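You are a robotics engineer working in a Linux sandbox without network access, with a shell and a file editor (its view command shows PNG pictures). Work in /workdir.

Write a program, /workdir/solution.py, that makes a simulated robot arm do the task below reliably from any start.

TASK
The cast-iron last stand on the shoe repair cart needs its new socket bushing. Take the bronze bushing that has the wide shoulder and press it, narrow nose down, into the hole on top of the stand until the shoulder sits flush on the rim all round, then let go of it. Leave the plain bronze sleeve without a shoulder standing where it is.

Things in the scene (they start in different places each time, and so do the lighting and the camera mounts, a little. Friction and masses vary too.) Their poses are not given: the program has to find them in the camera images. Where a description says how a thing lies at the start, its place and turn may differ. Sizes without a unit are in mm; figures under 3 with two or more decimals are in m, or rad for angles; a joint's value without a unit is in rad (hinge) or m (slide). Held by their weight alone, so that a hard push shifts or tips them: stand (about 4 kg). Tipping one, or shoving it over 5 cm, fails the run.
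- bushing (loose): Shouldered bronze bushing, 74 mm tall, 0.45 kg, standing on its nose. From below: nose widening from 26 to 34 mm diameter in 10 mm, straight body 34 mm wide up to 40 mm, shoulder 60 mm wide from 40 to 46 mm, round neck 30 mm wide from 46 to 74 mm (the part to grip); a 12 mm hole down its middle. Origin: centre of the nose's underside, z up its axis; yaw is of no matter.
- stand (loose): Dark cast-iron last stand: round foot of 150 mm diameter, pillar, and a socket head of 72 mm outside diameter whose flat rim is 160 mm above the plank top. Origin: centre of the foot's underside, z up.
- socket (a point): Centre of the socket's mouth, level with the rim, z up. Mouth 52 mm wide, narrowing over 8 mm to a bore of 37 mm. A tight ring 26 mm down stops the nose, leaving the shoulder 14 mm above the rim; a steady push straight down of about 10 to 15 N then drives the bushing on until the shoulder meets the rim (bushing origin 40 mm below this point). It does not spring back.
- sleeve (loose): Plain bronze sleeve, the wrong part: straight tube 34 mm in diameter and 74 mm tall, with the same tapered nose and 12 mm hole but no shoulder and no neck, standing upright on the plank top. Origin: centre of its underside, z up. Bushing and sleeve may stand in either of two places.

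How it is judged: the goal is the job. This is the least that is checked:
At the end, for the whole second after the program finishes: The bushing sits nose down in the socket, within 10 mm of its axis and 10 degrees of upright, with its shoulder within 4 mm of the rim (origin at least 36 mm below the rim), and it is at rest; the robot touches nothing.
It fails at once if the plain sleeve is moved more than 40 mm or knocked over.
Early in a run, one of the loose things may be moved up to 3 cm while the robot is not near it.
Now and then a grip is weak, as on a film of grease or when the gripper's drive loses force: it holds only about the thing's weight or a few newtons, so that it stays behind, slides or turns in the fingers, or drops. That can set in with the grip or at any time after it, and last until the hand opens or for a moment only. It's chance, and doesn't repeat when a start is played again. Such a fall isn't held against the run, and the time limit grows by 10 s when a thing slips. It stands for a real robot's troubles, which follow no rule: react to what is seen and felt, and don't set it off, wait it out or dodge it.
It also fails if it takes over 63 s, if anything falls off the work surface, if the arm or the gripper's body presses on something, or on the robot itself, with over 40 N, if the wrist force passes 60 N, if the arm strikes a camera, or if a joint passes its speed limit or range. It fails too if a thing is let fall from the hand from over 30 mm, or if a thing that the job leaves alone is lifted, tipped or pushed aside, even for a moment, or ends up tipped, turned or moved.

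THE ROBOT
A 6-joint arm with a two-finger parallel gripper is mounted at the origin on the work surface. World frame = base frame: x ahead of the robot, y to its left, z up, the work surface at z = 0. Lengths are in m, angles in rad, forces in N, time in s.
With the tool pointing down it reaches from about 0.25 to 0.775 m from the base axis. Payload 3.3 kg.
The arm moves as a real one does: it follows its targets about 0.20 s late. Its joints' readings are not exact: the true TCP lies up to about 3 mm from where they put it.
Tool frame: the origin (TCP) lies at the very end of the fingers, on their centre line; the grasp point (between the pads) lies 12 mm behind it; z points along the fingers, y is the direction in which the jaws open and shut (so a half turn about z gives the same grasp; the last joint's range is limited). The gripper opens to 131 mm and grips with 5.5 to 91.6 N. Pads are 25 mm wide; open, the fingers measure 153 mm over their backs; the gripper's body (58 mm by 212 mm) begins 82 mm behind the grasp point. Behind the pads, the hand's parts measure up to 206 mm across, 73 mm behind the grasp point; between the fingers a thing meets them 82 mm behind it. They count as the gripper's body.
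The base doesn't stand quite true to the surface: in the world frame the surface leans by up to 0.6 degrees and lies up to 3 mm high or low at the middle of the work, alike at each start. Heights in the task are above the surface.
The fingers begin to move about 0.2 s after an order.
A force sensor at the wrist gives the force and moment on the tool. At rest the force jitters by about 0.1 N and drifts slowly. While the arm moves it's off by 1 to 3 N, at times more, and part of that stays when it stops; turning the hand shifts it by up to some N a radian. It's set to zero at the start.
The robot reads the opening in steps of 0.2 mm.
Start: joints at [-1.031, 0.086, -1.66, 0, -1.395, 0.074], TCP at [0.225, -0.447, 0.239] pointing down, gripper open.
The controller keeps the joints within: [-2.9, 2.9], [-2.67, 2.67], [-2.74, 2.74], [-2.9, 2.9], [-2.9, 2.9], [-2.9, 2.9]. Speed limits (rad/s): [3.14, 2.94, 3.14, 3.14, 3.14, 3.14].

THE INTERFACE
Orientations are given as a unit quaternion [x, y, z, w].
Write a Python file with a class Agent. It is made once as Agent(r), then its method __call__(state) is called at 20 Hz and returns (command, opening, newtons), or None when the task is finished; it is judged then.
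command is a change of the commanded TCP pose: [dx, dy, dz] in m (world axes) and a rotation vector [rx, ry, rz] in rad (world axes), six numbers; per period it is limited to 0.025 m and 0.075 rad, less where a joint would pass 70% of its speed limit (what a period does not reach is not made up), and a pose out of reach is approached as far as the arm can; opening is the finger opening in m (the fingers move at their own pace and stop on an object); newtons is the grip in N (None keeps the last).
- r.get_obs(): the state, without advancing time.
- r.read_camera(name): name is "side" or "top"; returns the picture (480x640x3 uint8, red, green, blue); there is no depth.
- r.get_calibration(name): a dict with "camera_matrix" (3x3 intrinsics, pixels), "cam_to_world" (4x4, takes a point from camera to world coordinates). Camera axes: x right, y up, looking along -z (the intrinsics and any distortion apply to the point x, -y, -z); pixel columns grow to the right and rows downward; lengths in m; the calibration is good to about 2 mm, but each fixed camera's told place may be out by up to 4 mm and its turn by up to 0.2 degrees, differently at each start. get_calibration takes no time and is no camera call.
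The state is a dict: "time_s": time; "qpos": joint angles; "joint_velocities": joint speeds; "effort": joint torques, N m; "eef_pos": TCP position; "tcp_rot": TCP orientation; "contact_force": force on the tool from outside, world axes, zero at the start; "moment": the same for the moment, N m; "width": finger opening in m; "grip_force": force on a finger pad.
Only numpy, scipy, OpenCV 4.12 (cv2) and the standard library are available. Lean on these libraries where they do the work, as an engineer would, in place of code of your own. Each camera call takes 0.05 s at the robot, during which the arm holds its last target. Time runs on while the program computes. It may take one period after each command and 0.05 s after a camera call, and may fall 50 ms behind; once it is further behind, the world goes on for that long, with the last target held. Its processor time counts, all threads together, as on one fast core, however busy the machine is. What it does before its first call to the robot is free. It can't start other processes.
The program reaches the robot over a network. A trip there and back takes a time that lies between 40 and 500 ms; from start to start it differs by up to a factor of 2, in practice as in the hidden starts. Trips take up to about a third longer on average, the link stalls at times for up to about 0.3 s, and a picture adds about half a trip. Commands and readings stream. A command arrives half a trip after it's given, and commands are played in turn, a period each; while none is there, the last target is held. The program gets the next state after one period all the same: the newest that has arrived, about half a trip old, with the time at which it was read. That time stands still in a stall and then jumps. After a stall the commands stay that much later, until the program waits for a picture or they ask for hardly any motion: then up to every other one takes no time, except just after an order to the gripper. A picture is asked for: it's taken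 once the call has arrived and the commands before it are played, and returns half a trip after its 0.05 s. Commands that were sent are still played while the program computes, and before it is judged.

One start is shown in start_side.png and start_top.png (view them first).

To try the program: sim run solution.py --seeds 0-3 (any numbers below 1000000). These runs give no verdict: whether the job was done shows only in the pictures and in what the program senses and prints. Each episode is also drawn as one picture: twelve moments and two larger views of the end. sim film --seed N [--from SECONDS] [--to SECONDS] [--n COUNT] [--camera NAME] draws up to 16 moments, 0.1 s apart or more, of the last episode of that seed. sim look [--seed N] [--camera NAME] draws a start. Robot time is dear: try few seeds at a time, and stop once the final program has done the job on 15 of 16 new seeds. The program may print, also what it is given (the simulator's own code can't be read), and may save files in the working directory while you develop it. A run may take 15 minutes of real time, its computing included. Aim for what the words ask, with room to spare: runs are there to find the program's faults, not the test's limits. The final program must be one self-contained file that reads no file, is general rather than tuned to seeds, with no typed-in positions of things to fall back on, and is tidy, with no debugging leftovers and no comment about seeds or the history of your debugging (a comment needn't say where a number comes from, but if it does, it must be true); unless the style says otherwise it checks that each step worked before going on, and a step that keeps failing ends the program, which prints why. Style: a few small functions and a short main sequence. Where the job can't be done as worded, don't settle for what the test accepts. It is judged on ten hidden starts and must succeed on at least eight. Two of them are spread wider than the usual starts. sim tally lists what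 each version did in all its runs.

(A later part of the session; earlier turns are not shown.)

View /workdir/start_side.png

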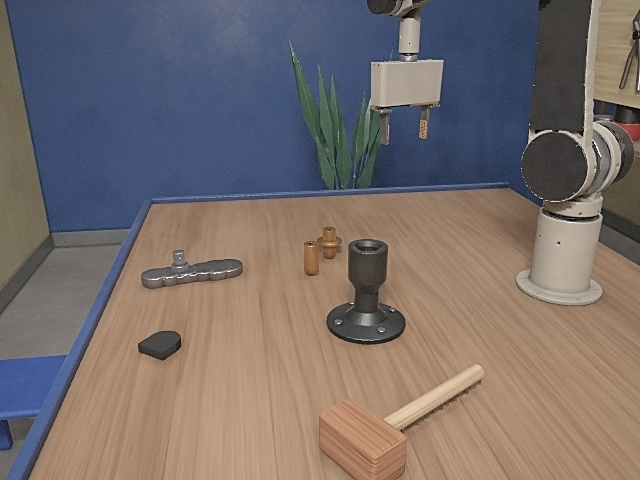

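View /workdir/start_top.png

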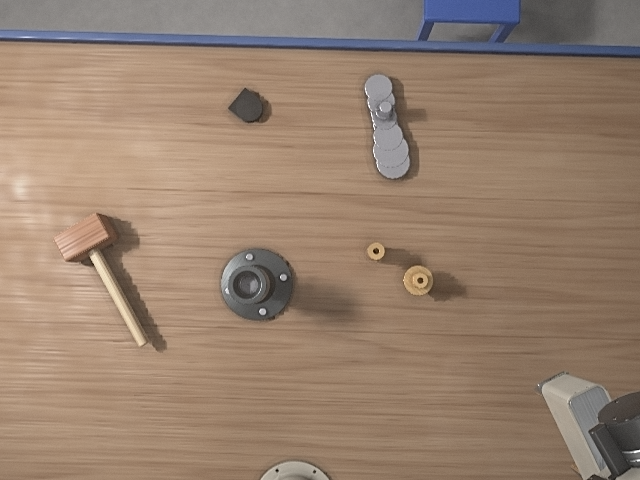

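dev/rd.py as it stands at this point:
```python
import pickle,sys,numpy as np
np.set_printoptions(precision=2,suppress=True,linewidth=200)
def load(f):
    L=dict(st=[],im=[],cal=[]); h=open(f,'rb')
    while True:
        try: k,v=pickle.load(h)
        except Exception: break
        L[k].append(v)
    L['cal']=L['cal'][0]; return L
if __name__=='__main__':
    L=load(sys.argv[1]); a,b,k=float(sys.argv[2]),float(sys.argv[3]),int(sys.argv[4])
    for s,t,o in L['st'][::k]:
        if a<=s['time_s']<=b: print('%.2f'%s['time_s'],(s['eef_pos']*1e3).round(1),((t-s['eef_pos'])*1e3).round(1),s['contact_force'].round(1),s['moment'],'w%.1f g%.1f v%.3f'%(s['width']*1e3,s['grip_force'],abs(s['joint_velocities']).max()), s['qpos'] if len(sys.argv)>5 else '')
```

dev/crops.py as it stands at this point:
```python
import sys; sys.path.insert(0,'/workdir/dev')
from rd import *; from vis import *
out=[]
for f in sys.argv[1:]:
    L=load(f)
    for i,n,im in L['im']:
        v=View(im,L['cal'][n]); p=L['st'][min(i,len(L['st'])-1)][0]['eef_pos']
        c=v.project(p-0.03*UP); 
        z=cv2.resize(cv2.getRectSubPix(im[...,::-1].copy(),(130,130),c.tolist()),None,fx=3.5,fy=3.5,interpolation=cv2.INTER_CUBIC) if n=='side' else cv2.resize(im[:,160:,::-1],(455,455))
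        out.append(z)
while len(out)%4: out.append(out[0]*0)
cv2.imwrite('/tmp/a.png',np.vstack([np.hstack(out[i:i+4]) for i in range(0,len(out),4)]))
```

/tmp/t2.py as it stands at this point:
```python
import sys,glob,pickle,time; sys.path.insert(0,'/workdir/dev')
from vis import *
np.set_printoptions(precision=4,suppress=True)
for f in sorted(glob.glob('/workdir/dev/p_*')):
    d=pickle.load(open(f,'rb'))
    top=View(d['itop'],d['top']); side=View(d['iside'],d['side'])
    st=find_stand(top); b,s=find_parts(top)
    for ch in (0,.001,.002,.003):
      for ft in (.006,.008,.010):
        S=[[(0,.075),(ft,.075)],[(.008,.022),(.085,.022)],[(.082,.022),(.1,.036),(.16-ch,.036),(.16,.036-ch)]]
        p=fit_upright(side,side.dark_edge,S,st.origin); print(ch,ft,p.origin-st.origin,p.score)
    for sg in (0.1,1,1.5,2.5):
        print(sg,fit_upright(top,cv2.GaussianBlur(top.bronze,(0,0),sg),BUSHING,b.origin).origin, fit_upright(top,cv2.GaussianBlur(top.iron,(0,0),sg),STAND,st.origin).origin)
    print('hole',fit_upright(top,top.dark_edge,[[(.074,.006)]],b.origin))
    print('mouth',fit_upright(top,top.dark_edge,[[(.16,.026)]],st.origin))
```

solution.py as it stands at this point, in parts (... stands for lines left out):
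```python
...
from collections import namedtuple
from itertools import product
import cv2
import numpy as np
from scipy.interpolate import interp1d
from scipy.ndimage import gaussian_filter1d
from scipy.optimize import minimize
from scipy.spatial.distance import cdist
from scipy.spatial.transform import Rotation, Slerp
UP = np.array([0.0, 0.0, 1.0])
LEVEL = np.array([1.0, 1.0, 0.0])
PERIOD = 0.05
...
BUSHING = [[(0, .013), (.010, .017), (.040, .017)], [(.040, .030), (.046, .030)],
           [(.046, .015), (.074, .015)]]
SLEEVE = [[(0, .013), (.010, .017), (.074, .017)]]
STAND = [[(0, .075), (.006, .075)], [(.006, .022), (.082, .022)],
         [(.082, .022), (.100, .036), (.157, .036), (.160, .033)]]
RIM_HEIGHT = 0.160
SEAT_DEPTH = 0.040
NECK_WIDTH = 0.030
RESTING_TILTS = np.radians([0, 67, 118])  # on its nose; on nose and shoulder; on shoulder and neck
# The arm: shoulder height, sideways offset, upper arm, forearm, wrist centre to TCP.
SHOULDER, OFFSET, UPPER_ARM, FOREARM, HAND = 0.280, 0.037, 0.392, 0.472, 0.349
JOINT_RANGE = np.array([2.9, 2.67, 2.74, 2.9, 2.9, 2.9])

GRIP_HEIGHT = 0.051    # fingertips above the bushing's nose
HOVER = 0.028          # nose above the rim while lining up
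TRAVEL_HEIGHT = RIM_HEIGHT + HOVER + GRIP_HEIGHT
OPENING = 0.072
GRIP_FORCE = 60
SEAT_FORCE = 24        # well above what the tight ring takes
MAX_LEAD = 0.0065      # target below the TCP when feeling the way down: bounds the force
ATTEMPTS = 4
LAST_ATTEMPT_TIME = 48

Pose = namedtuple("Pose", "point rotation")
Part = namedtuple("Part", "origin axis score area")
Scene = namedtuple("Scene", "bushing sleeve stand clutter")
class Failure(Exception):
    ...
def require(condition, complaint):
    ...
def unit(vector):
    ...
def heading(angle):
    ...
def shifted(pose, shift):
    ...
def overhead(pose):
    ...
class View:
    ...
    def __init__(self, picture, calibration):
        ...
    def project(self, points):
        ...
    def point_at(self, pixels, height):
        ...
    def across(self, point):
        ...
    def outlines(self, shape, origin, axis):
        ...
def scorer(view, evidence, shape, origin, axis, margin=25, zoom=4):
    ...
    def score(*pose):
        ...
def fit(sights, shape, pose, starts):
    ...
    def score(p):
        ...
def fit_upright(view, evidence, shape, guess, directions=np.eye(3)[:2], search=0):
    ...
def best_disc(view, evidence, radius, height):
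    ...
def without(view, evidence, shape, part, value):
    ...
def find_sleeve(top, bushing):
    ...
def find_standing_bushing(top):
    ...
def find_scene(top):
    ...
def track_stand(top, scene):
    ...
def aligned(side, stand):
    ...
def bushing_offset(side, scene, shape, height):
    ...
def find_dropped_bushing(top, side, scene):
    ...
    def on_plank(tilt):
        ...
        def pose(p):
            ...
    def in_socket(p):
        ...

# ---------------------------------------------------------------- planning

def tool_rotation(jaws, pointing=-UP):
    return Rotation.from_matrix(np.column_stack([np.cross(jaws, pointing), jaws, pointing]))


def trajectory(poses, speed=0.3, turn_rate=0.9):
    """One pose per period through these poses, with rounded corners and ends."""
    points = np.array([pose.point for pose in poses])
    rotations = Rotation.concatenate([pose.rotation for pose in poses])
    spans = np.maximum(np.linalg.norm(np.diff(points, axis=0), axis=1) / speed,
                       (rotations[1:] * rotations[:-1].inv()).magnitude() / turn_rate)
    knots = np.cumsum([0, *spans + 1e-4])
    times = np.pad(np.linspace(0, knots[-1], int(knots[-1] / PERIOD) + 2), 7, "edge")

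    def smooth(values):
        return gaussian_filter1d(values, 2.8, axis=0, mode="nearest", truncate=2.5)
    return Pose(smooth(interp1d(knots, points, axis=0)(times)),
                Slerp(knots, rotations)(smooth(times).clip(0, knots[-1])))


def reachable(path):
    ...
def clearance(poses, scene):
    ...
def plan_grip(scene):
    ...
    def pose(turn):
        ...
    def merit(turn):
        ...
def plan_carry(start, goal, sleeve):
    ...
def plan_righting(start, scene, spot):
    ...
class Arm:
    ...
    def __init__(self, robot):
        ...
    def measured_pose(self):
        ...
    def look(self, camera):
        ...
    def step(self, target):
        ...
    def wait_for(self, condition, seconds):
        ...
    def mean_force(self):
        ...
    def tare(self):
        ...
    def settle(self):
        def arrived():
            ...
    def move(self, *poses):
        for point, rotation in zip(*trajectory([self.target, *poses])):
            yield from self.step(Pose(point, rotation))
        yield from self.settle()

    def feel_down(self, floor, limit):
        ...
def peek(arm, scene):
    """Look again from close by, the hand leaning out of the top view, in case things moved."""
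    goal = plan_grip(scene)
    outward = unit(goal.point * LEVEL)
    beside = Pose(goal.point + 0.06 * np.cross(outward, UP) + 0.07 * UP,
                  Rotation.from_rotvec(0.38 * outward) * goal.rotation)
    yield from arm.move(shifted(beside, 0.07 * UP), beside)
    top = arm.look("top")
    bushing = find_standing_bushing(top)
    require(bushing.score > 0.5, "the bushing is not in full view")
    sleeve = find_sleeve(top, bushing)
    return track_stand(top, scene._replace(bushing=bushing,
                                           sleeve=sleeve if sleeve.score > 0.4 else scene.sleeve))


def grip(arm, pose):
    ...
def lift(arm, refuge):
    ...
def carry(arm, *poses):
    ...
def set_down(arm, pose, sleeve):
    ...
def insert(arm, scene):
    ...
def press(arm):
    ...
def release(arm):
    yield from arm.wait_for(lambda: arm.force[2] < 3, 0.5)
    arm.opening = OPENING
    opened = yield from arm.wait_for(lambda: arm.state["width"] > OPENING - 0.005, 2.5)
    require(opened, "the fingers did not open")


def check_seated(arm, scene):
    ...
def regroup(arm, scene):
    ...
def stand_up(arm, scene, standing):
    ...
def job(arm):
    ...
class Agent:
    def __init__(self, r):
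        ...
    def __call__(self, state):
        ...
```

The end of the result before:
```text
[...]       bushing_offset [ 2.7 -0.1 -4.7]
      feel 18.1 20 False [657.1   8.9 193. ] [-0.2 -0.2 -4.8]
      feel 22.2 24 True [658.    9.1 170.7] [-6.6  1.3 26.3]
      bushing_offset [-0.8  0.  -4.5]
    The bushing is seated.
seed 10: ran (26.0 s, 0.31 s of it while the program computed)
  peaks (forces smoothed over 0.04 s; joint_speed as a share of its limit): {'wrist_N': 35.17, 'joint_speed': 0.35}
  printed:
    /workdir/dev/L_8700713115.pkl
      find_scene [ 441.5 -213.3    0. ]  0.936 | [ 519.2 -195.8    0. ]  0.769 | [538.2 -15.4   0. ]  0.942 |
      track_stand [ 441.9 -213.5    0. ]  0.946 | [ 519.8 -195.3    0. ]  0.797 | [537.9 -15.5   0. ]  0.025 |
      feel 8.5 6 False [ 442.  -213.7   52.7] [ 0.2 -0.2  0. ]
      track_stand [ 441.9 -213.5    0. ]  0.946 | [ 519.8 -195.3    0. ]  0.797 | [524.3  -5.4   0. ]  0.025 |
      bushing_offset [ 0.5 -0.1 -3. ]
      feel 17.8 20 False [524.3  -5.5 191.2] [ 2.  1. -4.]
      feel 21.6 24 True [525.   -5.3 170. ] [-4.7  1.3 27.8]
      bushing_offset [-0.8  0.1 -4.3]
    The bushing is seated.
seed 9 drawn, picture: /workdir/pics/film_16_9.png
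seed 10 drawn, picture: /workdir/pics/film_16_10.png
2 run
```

```bash
cd /workdir; python3 dev/rd.py dev/L_8700729629.pkl 21 24.6 2; python3 dev/crops.py dev/L_*; mv dev/L_* dev/old
cat > dev/drop.py <<'E'
_B = Agent
class Agent(_B):
    k = None
    def __call__(s, st):
        out = super().__call__(st)
        if s.k is None and s.arm.holding and s.arm.opening == 0 and s.arm.target.point[2] > DROPZ: s.k = 0
        if s.k is not None and out is not None:
            s.k += 1
            if DELAY < s.k <= DELAY + 5: out = (out[0], 0.034, out[2])
        return out
E
(cat solution.py dev/log.py dev/drop.py; echo "DROPZ=0.2; DELAY=8") > dev/run.py; sim run dev/run.py --seeds 11-12
```

View /tmp/a.png

```text
21.03 [657.5   9.1 174. ] [-0.3  0.1 -5.2] [-1.6  0.2  9.6] [ 0.21  0.31 -0.01] w29.4 g59.0 v0.010 
21.13 [657.5   9.1 173.5] [-0.3  0.1 -5.2] [-1.6  0.4  9.4] [ 0.21  0.3  -0.01] w29.4 g59.0 v0.011 
21.23 [657.5   9.1 173.1] [-0.2  0.1 -5.3] [-1.7  0.5  8.9] [ 0.22  0.29 -0.  ] w29.4 g59.0 v0.007 
21.32 [657.5   9.1 172.9] [-0.2  0.1 -5.5] [-1.7  0.4  9.2] [ 0.21  0.3  -0.01] w29.4 g59.0 v0.008 
21.43 [657.5   9.1 172.4] [-0.3  0.1 -5.5] [-1.9  0.4  9.5] [ 0.21  0.31 -0.01] w29.4 g59.0 v0.011 
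21.52 [657.5   9.1 171.9] [-0.3  0.1 -5.6] [-1.9  0.6  9.4] [ 0.2   0.31 -0.  ] w29.4 g59.0 v0.010 
21.62 [657.5   9.1 171.4] [-0.3  0.1 -5.6] [-1.8  0.7  9.4] [ 0.21  0.31 -0.01] w29.4 g59.0 v0.011 
21.71 [657.5   9.1 171.1] [-0.3  0.1 -5.8] [-2.7  0.9 12.5] [ 0.26  0.43 -0.01] w29.4 g58.9 v0.003 
21.82 [657.5   9.1 171. ] [-0.4  0.1 -6.2] [-3.7  1.  15.3] [ 0.28  0.63 -0.  ] w29.4 g58.9 v0.004 
21.92 [657.5   9.1 171. ] [-0.6  0.1 -6.5] [-4.7  1.1 18.1] [ 0.26  0.79 -0.01] w29.4 g58.9 v0.007 
22.01 [657.7   9.1 170.9] [-0.9  0.1 -6.5] [-5.3  1.1 20.8] [ 0.23  0.86 -0.01] w29.4 g58.8 v0.007 
22.12 [657.8   9.1 170.8] [-1.2  0.1 -6.5] [-5.9  1.  23.9] [ 0.21  0.94 -0.01] w29.4 g58.8 v0.006 
22.22 [658.    9.1 170.7] [-1.5  0.1  0. ] [-6.7  0.7 26.2] [ 0.12  1.   -0.01] w29.4 g58.7 v0.009 
22.32 [658.1   9.1 170.7] [-1.5  0.1  0.1] [-7.8  0.7 30.3] [ 0.12  1.16 -0.01] w29.4 g58.6 v0.003 
22.41 [658.1   9.2 170.6] [-1.6  0.1  0.2] [-8.5  1.  33.9] [ 0.14  1.21 -0.02] w29.4 g58.6 v0.008 
22.51 [658.3   9.1 170.5] [-1.7  0.1  0.2] [-8.6  0.5 36.7] [ 0.06  1.22 -0.03] w29.4 g58.5 v0.003 
22.62 [658.3   9.2 170.5] [-1.7  0.1  0.3] [-9.1  0.7 38.5] [ 0.08  1.27 -0.02] w29.4 g58.5 v0.001 
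22.73 [658.2   9.1 170.5] [-1.7  0.1  0.2] [-7.5  0.4 32.4] [ 0.05  0.97 -0.02] w29.4 g58.5 v0.001 
22.83 [658.2   9.1 170.5] [-1.7  0.1  0.2] [-3.6  0.2 28.3] [ 0.04  0.1  -0.  ] w29.4 g58.4 v0.004 
22.93 [658.2   9.1 170.6] [-1.7  0.1  0.2] [-2.5  0.2 25.7] [ 0.04 -0.16  0.  ] w29.4 g58.4 v0.002 
23.02 [658.2   9.2 170.6] [-1.7  0.1  0.2] [-1.9  0.1 24.7] [ 0.03 -0.26  0.  ] w29.4 g58.4 v0.002 
23.13 [658.2   9.1 170.6] [-1.7  0.1  0.2] [-1.8  0.  24.6] [ 0.03 -0.3   0.  ] w29.4 g58.4 v0.003 
23.23 [657.8   9.1 170.1] [-1.3  0.1  0.7] [-1.  -0.3 -1.4] [ 0.02  0.05 -0.  ] w38.8 g0.0 v0.008 
23.32 [657.3   9.1 170.1] [-0.8  0.1  0.7] [-0.3 -0.4 -0.1] [ 0.01 -0.01  0.  ] w60.3 g0.0 v0.021 
23.43 [656.9   9.1 170.2] [-0.3  0.2  0.7] [-0.3 -0.3  0. ] [ 0.01 -0.   -0.  ] w70.5 g0.0 v0.008 
23.52 [656.6   9.  170.1] [-0.   0.2  1.8] [-0.  -0.4  0.1] [ 0.01 -0.    0.  ] w71.9 g0.0 v0.006 
23.62 [656.4   9.  170.1] [0.1 0.2 5.6] [-0.2 -0.5 -0.2] [ 0.01 -0.    0.  ] w71.9 g0.0 v0.003 
23.71 [656.3   9.  170.1] [ 0.2  0.2 15.1] [-0.2 -0.4 -0.1] [ 0.01 -0.    0.  ] w71.9 g0.0 v0.001 
23.83 [656.2   9.  170.1] [ 0.3  0.2 30.4] [-0.2 -0.4 -0.2] [ 0.01 -0.01 -0.  ] w71.9 g0.0 v0.003 
23.93 [655.9   9.  170.1] [ 0.6  0.2 47.3] [-0.1 -0.2 -0.2] [ 0.02 -0.01 -0.  ] w71.9 g0.0 v0.020 
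24.02 [654.8   9.  170.4] [ 1.7  0.3 59.8] [-0.3 -0.5 -0.9] [ 0.01 -0.   -0.01] w71.9 g0.0 v0.068 
24.13 [654.5   8.9 175.7] [ 2.   0.3 60.9] [-1.3 -0.7 -1.7] [0.01 0.   0.  ] w71.9 g0.0 v0.159 
24.23 [655.4   9.  187.8] [ 1.2  0.3 50.8] [-0.7 -0.4 -1.7] [ 0.02 -0.01  0.  ] w71.9 g0.0 v0.257 
24.32 [656.2   9.  201.3] [ 0.3  0.2 37.7] [-0.2 -0.4  0. ] [ 0.   -0.01 -0.01] w71.9 g0.0 v0.297 
24.43 [657.1   9.4 218.7] [-0.6 -0.1 20.3] [ 0.4 -0.6  0.2] [ 0.01 -0.01 -0.01] w71.9 g0.0 v0.258 
24.53 [657.4   9.4 230.8] [-0.9 -0.1  8.2] [-0.  -0.5 -0.1] [ 0.   -0.01 -0.01] w71.9 g0.0 v0.162 
seed 11: ran (27.02 s, 1.07 s of it while the program computed)
  peaks (forces smoothed over 0.04 s; joint_speed as a share of its limit): {'wrist_N': 6.04, 'joint_speed': 0.31}
  printed:
    /workdir/dev/L_8726743219.pkl
      find_scene [ 455.8 -187.5    0. ]  0.693 | [ 571.8 -351.     0. ]  0.514 | [585.9  93.    0. ]  0.967 |
      track_stand [ 461.6 -209.1    0. ]  0.726 | [ 571.8 -351.5    0. ]  0.549 | [585.9  93.    0. ]  0.025 |
      feel 8.5 6 False [ 461.7 -209.3   52.6] [ 0.1 -0.2 -0.4]
      track_stand [ 461.6 -209.1    0. ]  0.726 | [ 571.8 -351.5    0. ]  0.549 | [585.8  92.9   0. ]  0.025 |
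    At 14.2 s: the bushing slipped out of the fingers.
      find_scene [547.8 -26.4   0. ]  0.613 | [ 571.8 -351.5    0. ]  0.507 | [585.9  93.    0. ]  0.964 |
      find_dropped_bushing [531.6 -54.3  48.1] [ 0.47  0.75 -0.47] 0.362 |
    At 19.0 s: the fallen bushing lies where the hand cannot right it.
      find_scene [548.2 -26.3   0. ]  0.612 | [ 571.7 -351.5    0. ]  0.505 | [585.8  92.9   0. ]  0.964 |
      find_dropped_bushing [531.2 -54.   48.1] [ 0.48  0.74 -0.47] 0.366 |
    At 21.5 s: the fallen bushing lies where the hand cannot right it.
      find_scene [548.8 -26.3   0. ]  0.610 | [ 571.8 -351.     0. ]  0.499 | [585.8  93.    0. ]  0.964 |
      find_dropped_bushing [531.1 -53.9  48.1] [ 0.49  0.74 -0.47] 0.365 |
    At 24.0 s: the fallen bushing lies where the hand cannot right it.
    Giving up: no attempts or time left.
seed 12: stopped at 63.00 s: out of time (63.0 s, 0.79 s of it while the program computed)
  peaks (forces smoothed over 0.04 s; joint_speed as a share of its limit): {'wrist_N': 33.61, 'joint_speed': 0.4}
  printed:
    /workdir/dev/L_8727145320.pkl
      find_scene [ 595.9 -238.6    0. ]  0.727 | [ 484.3 -189.5    0. ]  0.362 | [424.4 238.2   0. ]  0.916 |
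      track_stand [ 615.6 -230.2    0. ]  0.741 | [ 484.3 -189.5    0. ]  0.362 | [424.4 238.2   0. ]  0.023 |
      feel 8.5 6 False [ 615.7 -230.4   52.6] [ 0.2  0.  -0.2]
      track_stand [ 615.6 -230.2    0. ]  0.741 | [ 484.3 -189.5    0. ]  0.362 | [424.4 238.2   0. ]  0.023 |
    At 14.6 s: the bushing slipped out of the fingers.
      find_scene [507.8 -27.    0. ]  0.717 | [ 484.3 -189.1    0. ]  0.369 | [424.4 238.2   0. ]  0.917 |
      find_dropped_bushing [529.9 -57.8  48.1] [-0.46  0.75 -0.47] 0.625 |
      plan_righting [(array([ 0.502, -0.012,  0.013]), array([ 0.32, -0.52, -0.79])), (array([ 0.618, -0.225,  0.064]), array([ 0.47,  0.87, -0.17]))]
      feel 27.8 6 False [502.1 -12.5  14.9] [-0.4 -0.2 -0.4]
      feel 36.2 6 True [ 618.5 -225.6   64.6] [-2.2  1.9 11.5]
      track_stand [ 615.3 -221.4    0. ]  0.726 | [ 484.3 -189.1    0. ]  0.369 | [424.4 238.2   0. ]  0.023 |
      feel 48.8 6 False [ 615.4 -221.7   52.7] [0.4 0.2 0.2]
      track_stand [ 615.3 -221.4    0. ]  0.726 | [ 484.3 -189.1    0. ]  0.369 | [424.4 238.2   0. ]  0.023 |
      bushing_offset [ 0.1 -0.   0.4]
      feel 59.3 20 False [424.2 238.5 187.5] [-0.1  3.8 -4.1]
      feel 62.9 24 True [424.7 239.2 169.5] [-5.7 -1.  30.2]
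seed 11 drawn, picture: /workdir/pics/film_18_11.png
seed 12 drawn, picture: /workdir/pics/film_18_12.png
2 run
```

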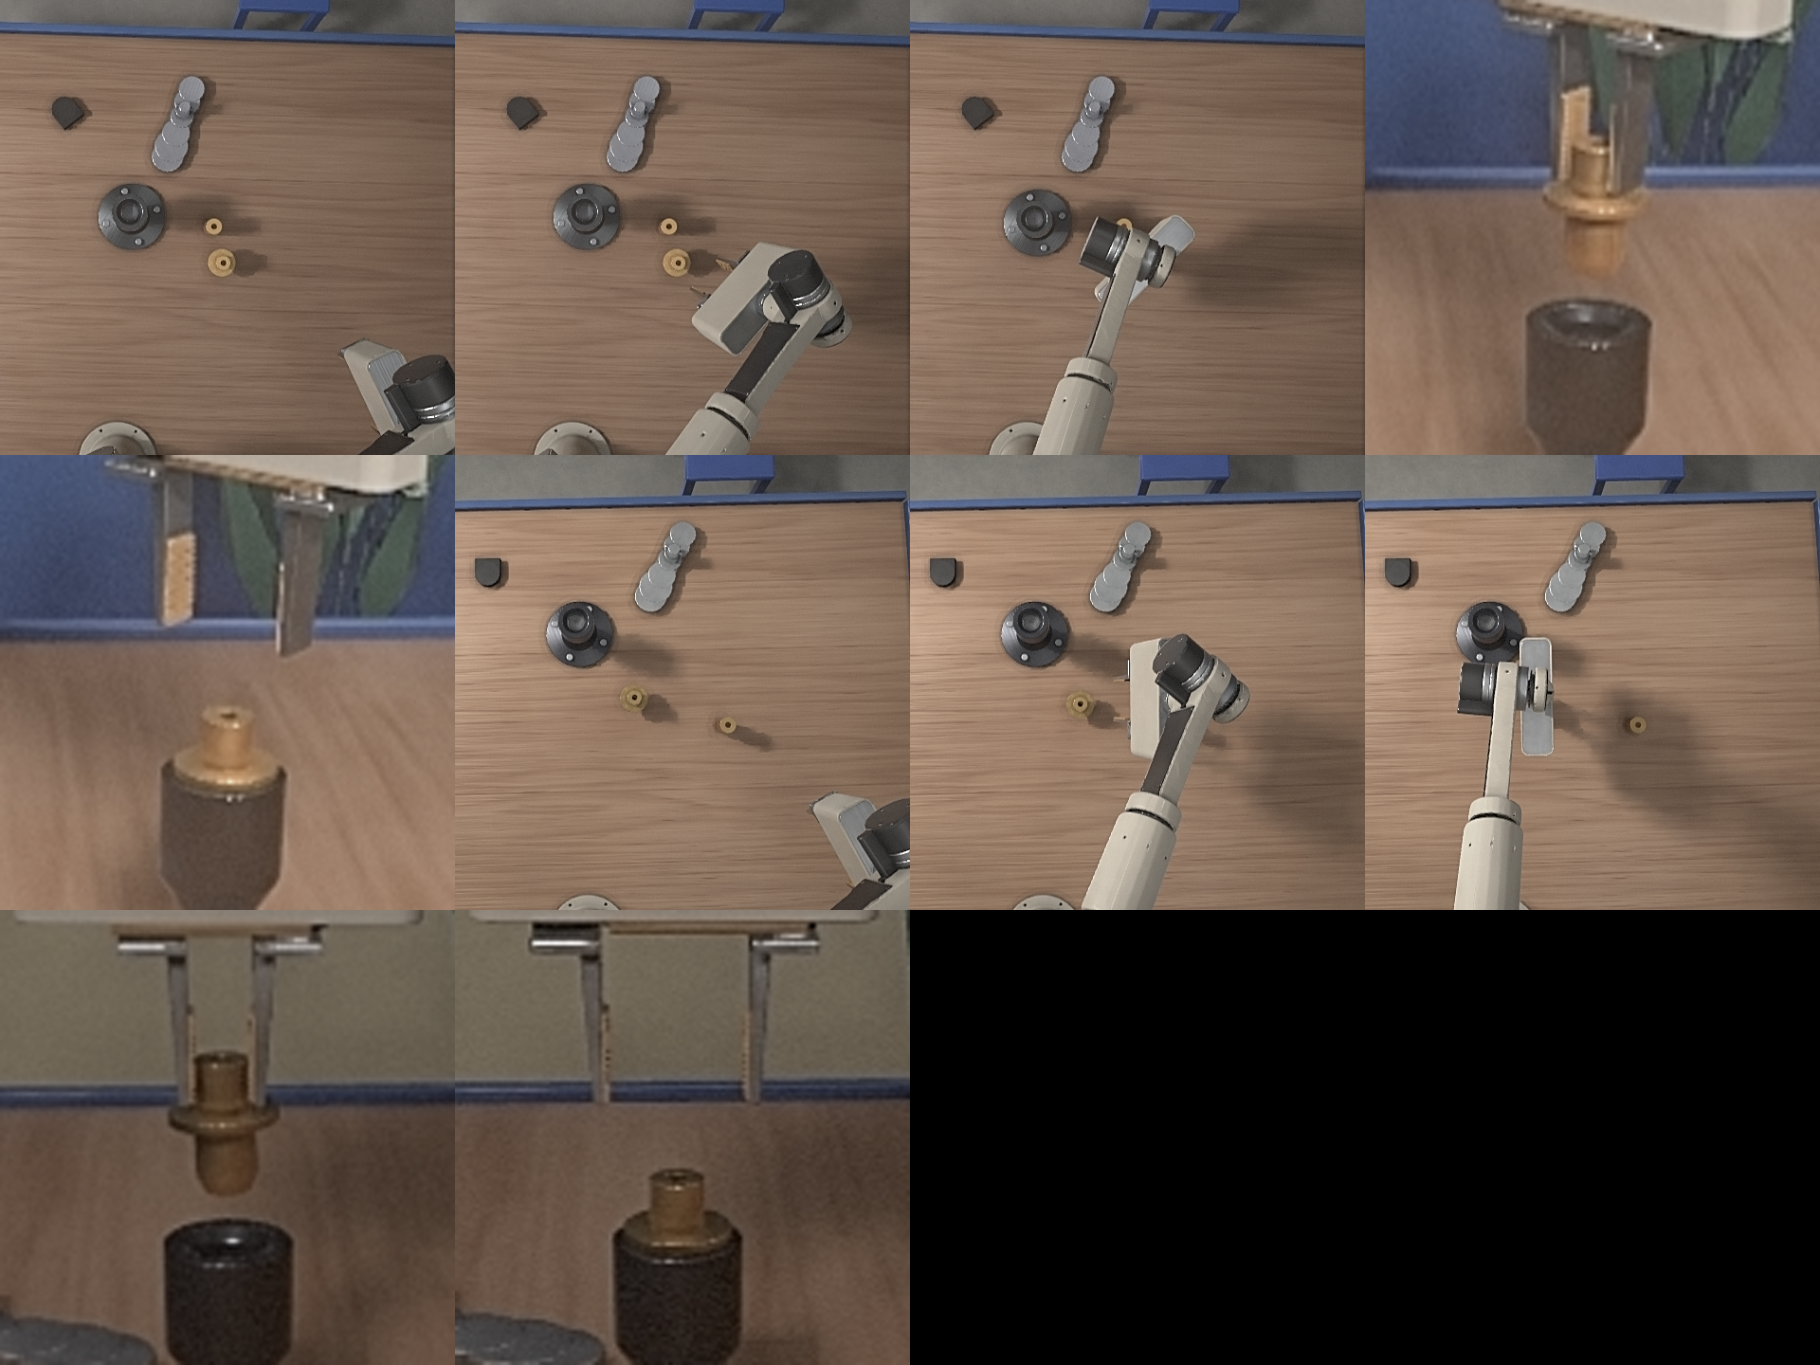

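View /workdir/pics/film_18_12.png

View /workdir/pics/film_18_11.png

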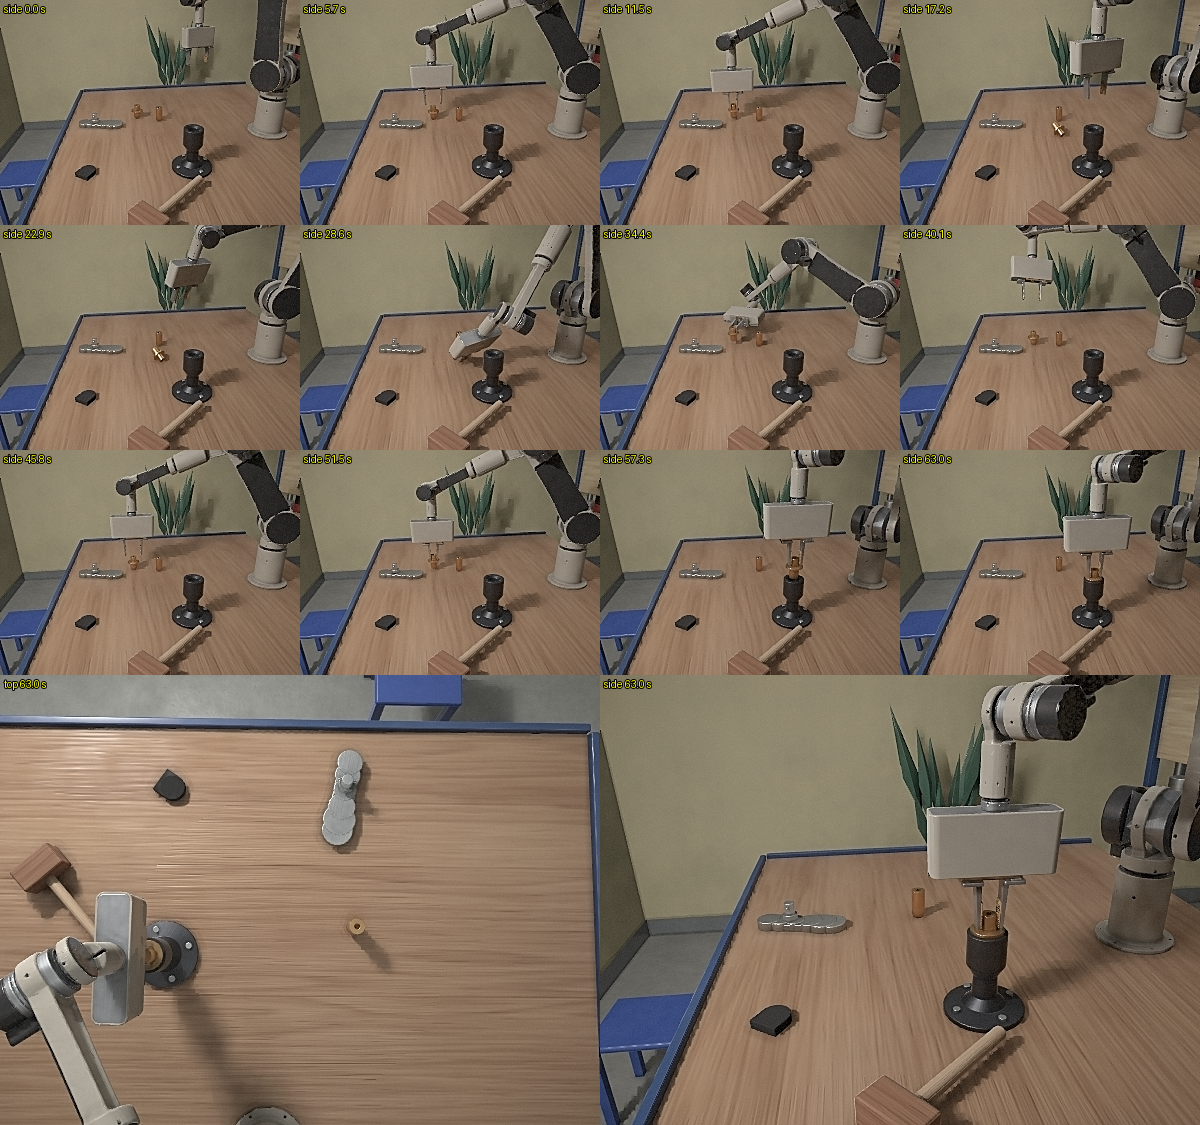

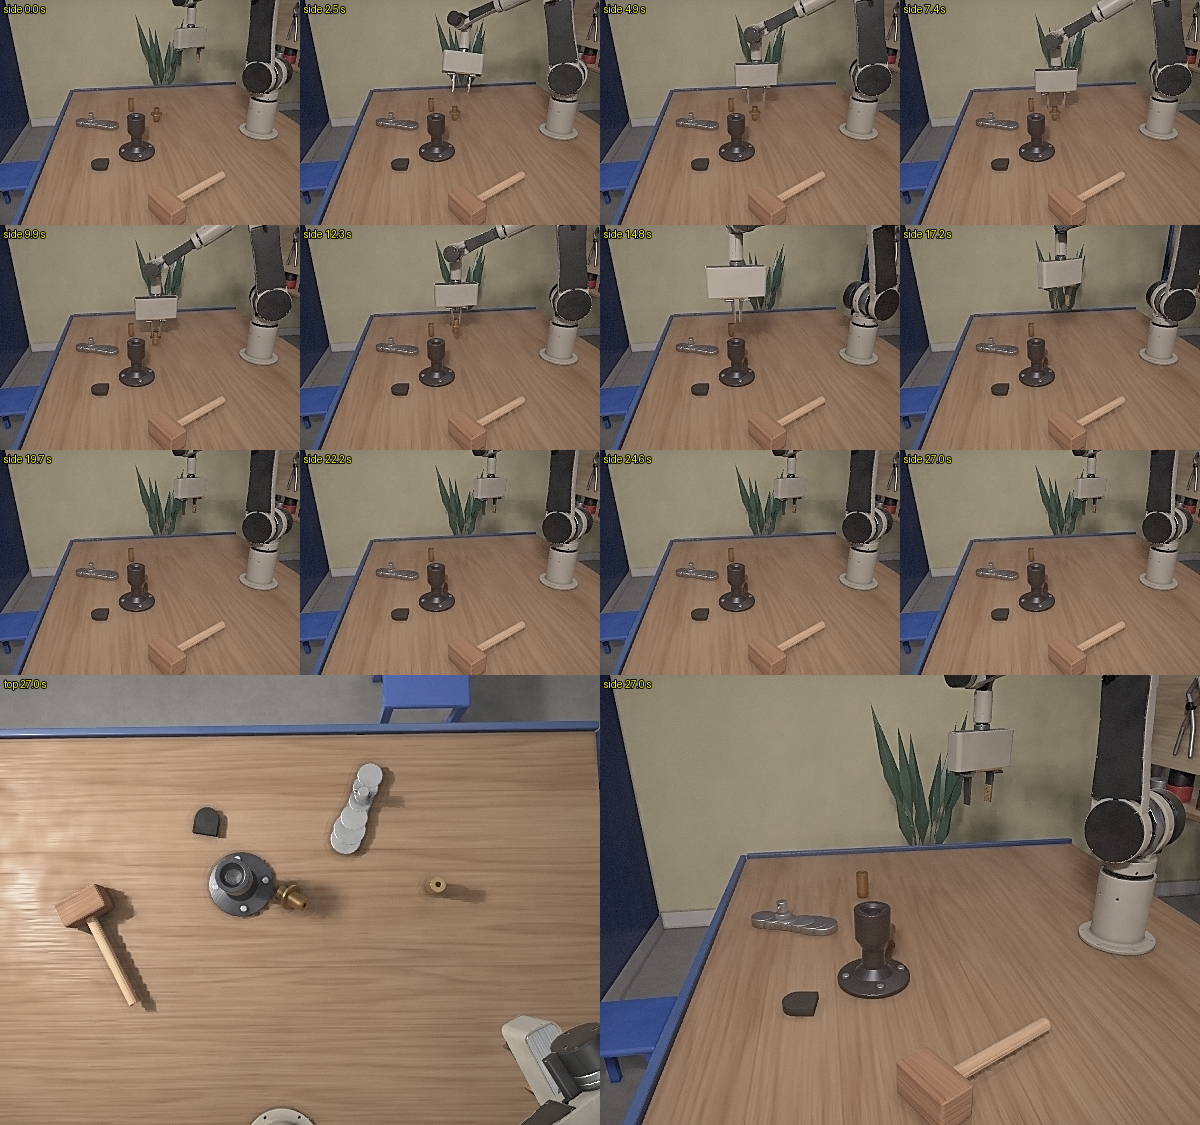

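```bash
cd /workdir; python3 - <<'E'
s=open('solution.py').read()
def rep(a,b):
    global s
    assert s.count(a)==1,a
    s=s.replace(a,b)
rep("def trajectory(poses, speed=0.3, turn_rate=0.9):","def trajectory(poses, speed=EMPTY_SPEED):")
rep("/ turn_rate)","/ TURN_RATE)")
rep("OPENING = 0.072\n","EMPTY_SPEED, LOADED_SPEED, TURN_RATE = 0.45, 0.3, 1.1\nOPENING = 0.072\n")
rep("SEAT_FORCE = 24 ","SEAT_FORCE = 21 ")
rep("""        for point, rotation in zip(*trajectory([self.target, *poses])):""","""        speed = LOADED_SPEED if self.holding else EMPTY_SPEED
        for point, rotation in zip(*trajectory([self.target, *poses], speed)):""")
rep("""    require(bushing.score > 0.5, "the bushing is not in full view")
    sleeve = find_sleeve(top, bushing)
    return track_stand(top, scene._replace(bushing=bushing,
                                           sleeve=sleeve if sleeve.score > 0.4 else scene.sleeve))
""","""    require(bushing.score > scene.bushing.score - 0.2, "the bushing is not in full view")
    sleeve = find_sleeve(top, bushing)
    if sleeve.score > 0.1 and np.linalg.norm(sleeve.origin - scene.sleeve.origin) < 0.04:
        scene = scene._replace(sleeve=sleeve)
    return track_stand(top, scene._replace(bushing=bushing))
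""")
rep("arm.force[2] < 3, 0.5)","arm.force[2] < 3, 0.2)")
open('solution.py','w').write(s)
E
mv dev/L_* dev/old; for s in $(seq 100 159); do sim look --seed $s --camera top; done | awk '{print $2}' > /tmp/looks.txt
cat > /tmp/t4.py <<'E'
import sys,glob,pickle; sys.path[:0]=['/workdir']
from solution import *
np.set_printoptions(precision=3,suppress=True)
d=pickle.load(open(sorted(glob.glob('/workdir/dev/p_*'))[0],'rb'))
out=[];R=[]
home=Pose(np.array([.225,-.447,.239]),Rotation.from_quat([.8512,-.5248,0,0]))
for f in open('/tmp/looks.txt').read().split():
    im=cv2.imread(f); v=View(im[...,::-1],d['top']); sc=find_scene(v); g=plan_grip(sc)
    o=unit(g.point*LEVEL); b=Pose(g.point+.06*np.cross(o,UP)+.07*UP,Rotation.from_rotvec(.38*o)*g.rotation)
    t1=trajectory([home,shifted(b,.07*UP),b]); t2=trajectory([b,shifted(g,.07*UP),shifted(g,.033*UP)]); t3=trajectory([g,*plan_carry(g,Pose(sc.stand.origin,g.rotation),sc.sleeve)],.3)
    ok=all(reachable(t) for t in (t1,t2,t3)); cl=min(clearance([Pose(*p) for p in zip(*t)][::3],sc._replace(clutter=sc.clutter[:1])) for t in (t1,t2,t3))
    nose=t3.point-.051*UP; cs=np.maximum(np.linalg.norm((nose-sc.stand.origin)[:,:2],axis=1)-.066,nose[:,2]-.16).min(); cv=np.maximum(np.linalg.norm((nose-sc.sleeve.origin)[:,:2],axis=1)-.047,nose[:,2]-.074).min()
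    R.append([sc.bushing.score,sc.sleeve.score,sc.stand.score,np.linalg.norm(sc.bushing.origin-sc.sleeve.origin),np.linalg.norm(sc.bushing.origin-sc.stand.origin),np.linalg.norm(sc.stand.origin),np.linalg.norm(sc.bushing.origin),cl,cs,cv,ok])
    for sh,p,c in ((BUSHING,sc.bushing,(0,255,0)),(SLEEVE,sc.sleeve,(0,0,255)),(STAND,sc.stand,(255,255,0))):
        for o in v.outlines(sh,p.origin,p.axis): cv2.polylines(im,[o.round().astype(np.int32)],True,c)
    out.append(cv2.resize(im[100:380,150:560],None,fx=.75,fy=.75,interpolation=cv2.INTER_AREA))
R=np.array(R); print(np.sort(R,0)[[0,1,2,3,30,-2,-1]])
cv2.imwrite('/tmp/a.png',np.vstack([np.hstack(out[i:i+6]) for i in range(0,60,6)]))
E
python3 /tmp/t4.py
```

View /tmp/a.png

```text
[[0.692 0.356 0.689 0.072 0.137 0.405 0.434 0.03  0.026 0.025 1.   ]
 [0.731 0.481 0.831 0.082 0.138 0.413 0.458 0.031 0.026 0.035 1.   ]
 [0.741 0.482 0.835 0.088 0.162 0.422 0.46  0.032 0.028 0.041 1.   ]
 [0.777 0.491 0.845 0.091 0.195 0.452 0.461 0.035 0.028 0.044 1.   ]
 [0.879 0.691 0.946 0.2   0.397 0.584 0.597 0.079 0.028 0.113 1.   ]
 [0.954 0.802 0.995 0.343 0.626 0.696 0.719 0.079 0.028 0.28  1.   ]
 [0.955 0.803 0.998 0.358 0.666 0.732 0.746 0.079 0.028 0.311 1.   ]]
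```

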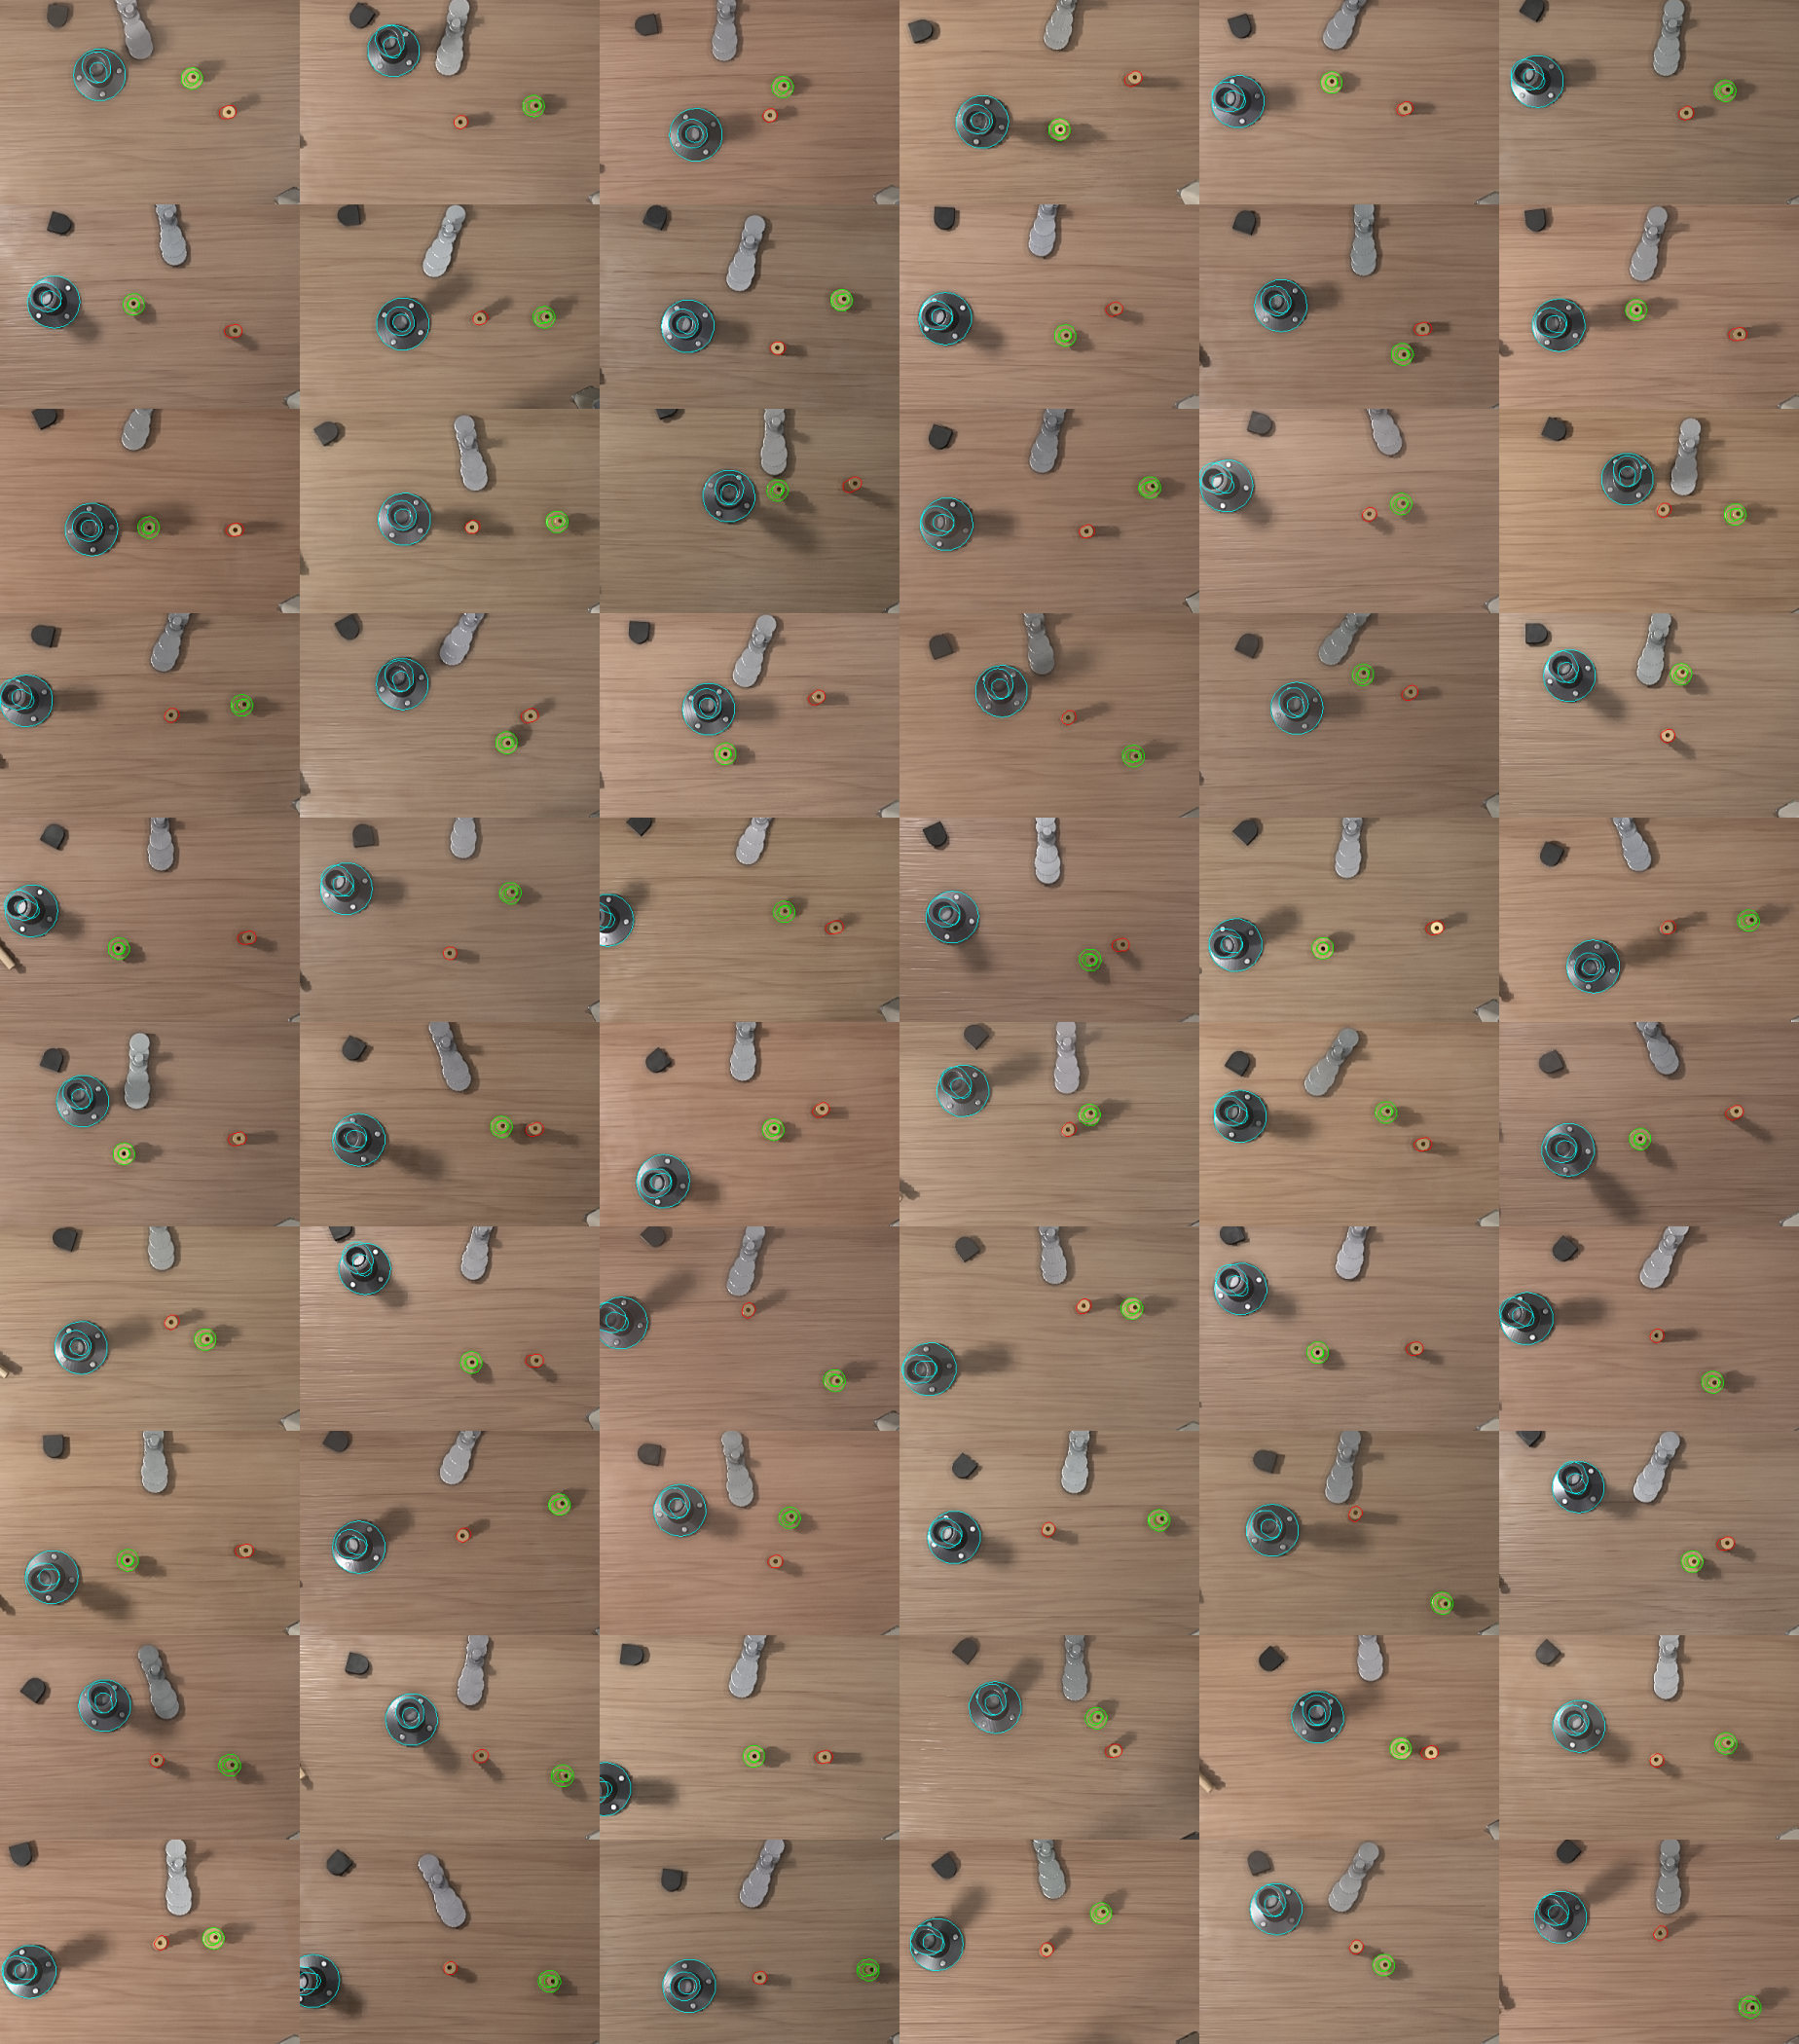

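```bash
cd /workdir; python3 - <<'E'
s=open('solution.py').read()
a=s.index("    goal = plan_grip(scene)\n    outward"); b=s.index("    yield from arm.move(shifted(beside")
s=s[:a]+"""    outward = unit(scene.bushing.origin * LEVEL)
    beside = Pose(scene.bushing.origin + 0.06 * np.cross(outward, UP) + 0.12 * UP,
                  Rotation.from_rotvec(0.38 * outward) * tool_rotation(-outward))
"""+s[b:]
open('solution.py','w').write(s)
E
cat > dev/stay.py <<'E'
_B = Agent
class Agent(_B):
    phase = 0
    def __call__(s, st):
        out = super().__call__(st)
        if out is None: return out
        if s.phase == 0 and s.arm.refuge: s.phase = 1
        if s.phase == 1 and out[1] > 0: s.phase = 2
        if s.phase == 1: out = (out[0], 0.0305, out[2])      # stays behind
        if s.phase == 2 and out[1] == 0 and s.arm.target.point[2] > .23: s.phase = 3
        if s.phase == 3 and s.arm.target.point[2] < .208: s.phase = 4
        if 4 <= s.phase < 10: s.phase += 1; out = (out[0], 0.033, out[2])   # drops into the bore
        return out
E
cat > dev/off.py <<'E'
_bo = bushing_offset; _errs = [np.array([0, .019, 0]), np.array([0, -.007, 0])]
def bushing_offset(*a):
    o = _bo(*a)
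    return o + (_errs.pop(0) if _errs else 0)
E
cat solution.py dev/log.py > dev/run.py; sim run dev/run.py --seeds 120
cat solution.py dev/log.py dev/stay.py > dev/run.py; sim run dev/run.py --seeds 114
cat solution.py dev/log.py dev/off.py > dev/run.py; sim run dev/run.py --seeds 123
```

```text
seed 120: ran (22.79 s, 0.33 s of it while the program computed)
  peaks (forces smoothed over 0.04 s; joint_speed as a share of its limit): {'wrist_N': 31.64, 'joint_speed': 0.56}
  printed:
    /workdir/dev/L_4468313427.pkl
      find_scene [428.  -61.1   0. ]  0.894 | [ 582.1 -322.     0. ]  0.750 | [557.  -16.1   0. ]  0.956 |
      track_stand [428.  -61.1   0. ]  0.902 | [ 582.1 -322.     0. ]  0.776 | [532.5 -29.7   0. ]  0.025 |
      feel 7.4 6 False [428.  -61.3  52.6] [-0.3 -0.3  0.1]
      track_stand [428.  -61.1   0. ]  0.902 | [ 582.1 -322.     0. ]  0.776 | [531.8 -29.4   0. ]  0.017 |
      bushing_offset [ 1.1 -0.1 -1.4]
      feel 15.7 20 False [531.  -29.4 189.4] [ 1.1  1.3 -4.3]
      feel 19.0 21 True [531.8 -29.4 171.2] [-4.8  3.2 22.1]
      bushing_offset [-0.3  0.  -2.4]
    The bushing is seated.
seed 120 drawn, picture: /workdir/pics/film_19_120.png
1 run
seed 114: ran (51.45 s, 1.04 s of it while the program computed)
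  peaks (forces smoothed over 0.04 s; joint_speed as a share of its limit): {'wrist_N': 32.95, 'joint_speed': 0.48}
  printed:
    /workdir/dev/L_4483921204.pkl
      find_scene [ 574.3 -192.3    0. ]  0.787 | [ 593.  -397.6    0. ]  0.660 | [560.3 -59.5   0. ]  0.963 |
      track_stand [ 574.3 -192.7    0. ]  0.803 | [ 593.  -397.6    0. ]  0.660 | [560.3 -59.5   0. ]  0.025 |
      feel 7.5 6 False [ 574.4 -192.9   52.4] [-0.1 -0.  -0.3]
      track_stand [ 574.3 -192.7    0. ]  0.803 | [ 593.  -397.6    0. ]  0.660 | [585.9 -60.4   0. ]  0.020 |
    At 10.0 s: the bushing stayed behind.
      feel 13.0 6 True [ 574.4 -192.9   45.6] [-2.6  0.2 16.8]
      find_scene [ 570.5 -192.1    0. ]  0.774 | [ 593.  -397.6    0. ]  0.669 | [585.7 -60.7   0. ]  0.962 |
      find_dropped_bushing [ 570.5 -192.1    0. ]  0.443 |
      track_stand [ 570.1 -192.3    0. ]  0.802 | [ 593.  -397.6    0. ]  0.669 | [585.7 -60.6   0. ]  0.025 |
      feel 25.3 6 False [ 570.1 -192.5   52.7] [0.1 0.1 0.4]
      track_stand [ 570.1 -192.3    0. ]  0.802 | [ 593.  -397.6    0. ]  0.669 | [585.8 -60.5   0. ]  0.020 |
      bushing_offset [ 2.1 -0.2  1.5]
      feel 34.5 20 True [588.4 -61.8 197.3] [ 3.  -8.4 20.7]
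    At 34.5 s: the nose did not go into the bore.
      find_scene [600.5 -61.2   0. ]  0.753 | [ 593.2 -397.6    0. ]  0.678 | [585.7 -60.7   0. ]  0.444 |
      find_dropped_bushing [586.8 -60.8 117. ] [-0.01  0.01  1.  ] 0.433 |
      feel 45.6 6 False [586.9 -61.  169.8] [-0.1  0.2  0. ]
      feel 47.5 21 True [587.7 -61.1 166.4] [-1.1  1.8 22.7]
      bushing_offset [-1.5  0.1 -3.2]
    The bushing is seated.
seed 114 drawn, picture: /workdir/pics/film_20_114.png
1 run
seed 123: ran (51.5 s, 0.77 s of it while the program computed)
  peaks (forces smoothed over 0.04 s; joint_speed as a share of its limit): {'wrist_N': 34.87, 'joint_speed': 0.4}
  printed:
    /workdir/dev/L_4514445014.pkl
      find_scene [ 650.  -214.4    0. ]  0.846 | [ 474.1 -175.     0. ]  0.572 | [651.9 107.4   0. ]  0.973 |
      track_stand [ 650.  -214.5    0. ]  0.857 | [ 474.1 -175.     0. ]  0.592 | [651.9 107.4   0. ]  0.025 |
      feel 7.8 6 False [ 650.  -214.7   52.3] [ 0.2 -0.1 -0.3]
      track_stand [ 650.  -214.5    0. ]  0.857 | [ 474.1 -175.     0. ]  0.592 | [670.8 129.4   0. ]  0.024 |
      bushing_offset [ 0.4 -0.  -1.6]
      feel 16.2 20 True [671.7 110.4 209.2] [-5.1  1.6 24.7]
    At 16.2 s: the nose did not go into the bore.
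      feel 21.6 6 True [ 650.  -214.8   51.4] [-2.9  0.3 13.1]
      find_scene [ 651.  -214.6    0. ]  0.841 | [ 474.2 -174.8    0. ]  0.566 | [670.8 129.4   0. ]  0.974 |
      find_dropped_bushing [ 651.4 -213.7    0. ]  0.636 |
      track_stand [ 651.  -214.6    0. ]  0.855 | [ 474.1 -175.1    0. ]  0.596 | [670.7 129.4   0. ]  0.024 |
      feel 34.3 6 False [ 651.  -214.7   52.8] [ 0.2 -0.1  0.1]
      track_stand [ 651.  -214.6    0. ]  0.855 | [ 474.1 -175.1    0. ]  0.596 | [670.7 129.4   0. ]  0.024 |
      bushing_offset [ 0.7 -0.  -1.3]
      feel 43.7 20 False [670.6 135.  189.1] [ 3.  -9.3 -1.5]
      feel 47.6 21 True [671.3 132.4 169.3] [-5.2 -3.  23.7]
      bushing_offset [ 0.3 -0.  -3.7]
    The bushing is seated.
seed 123 drawn, picture: /workdir/pics/film_21_123.png
1 run
```

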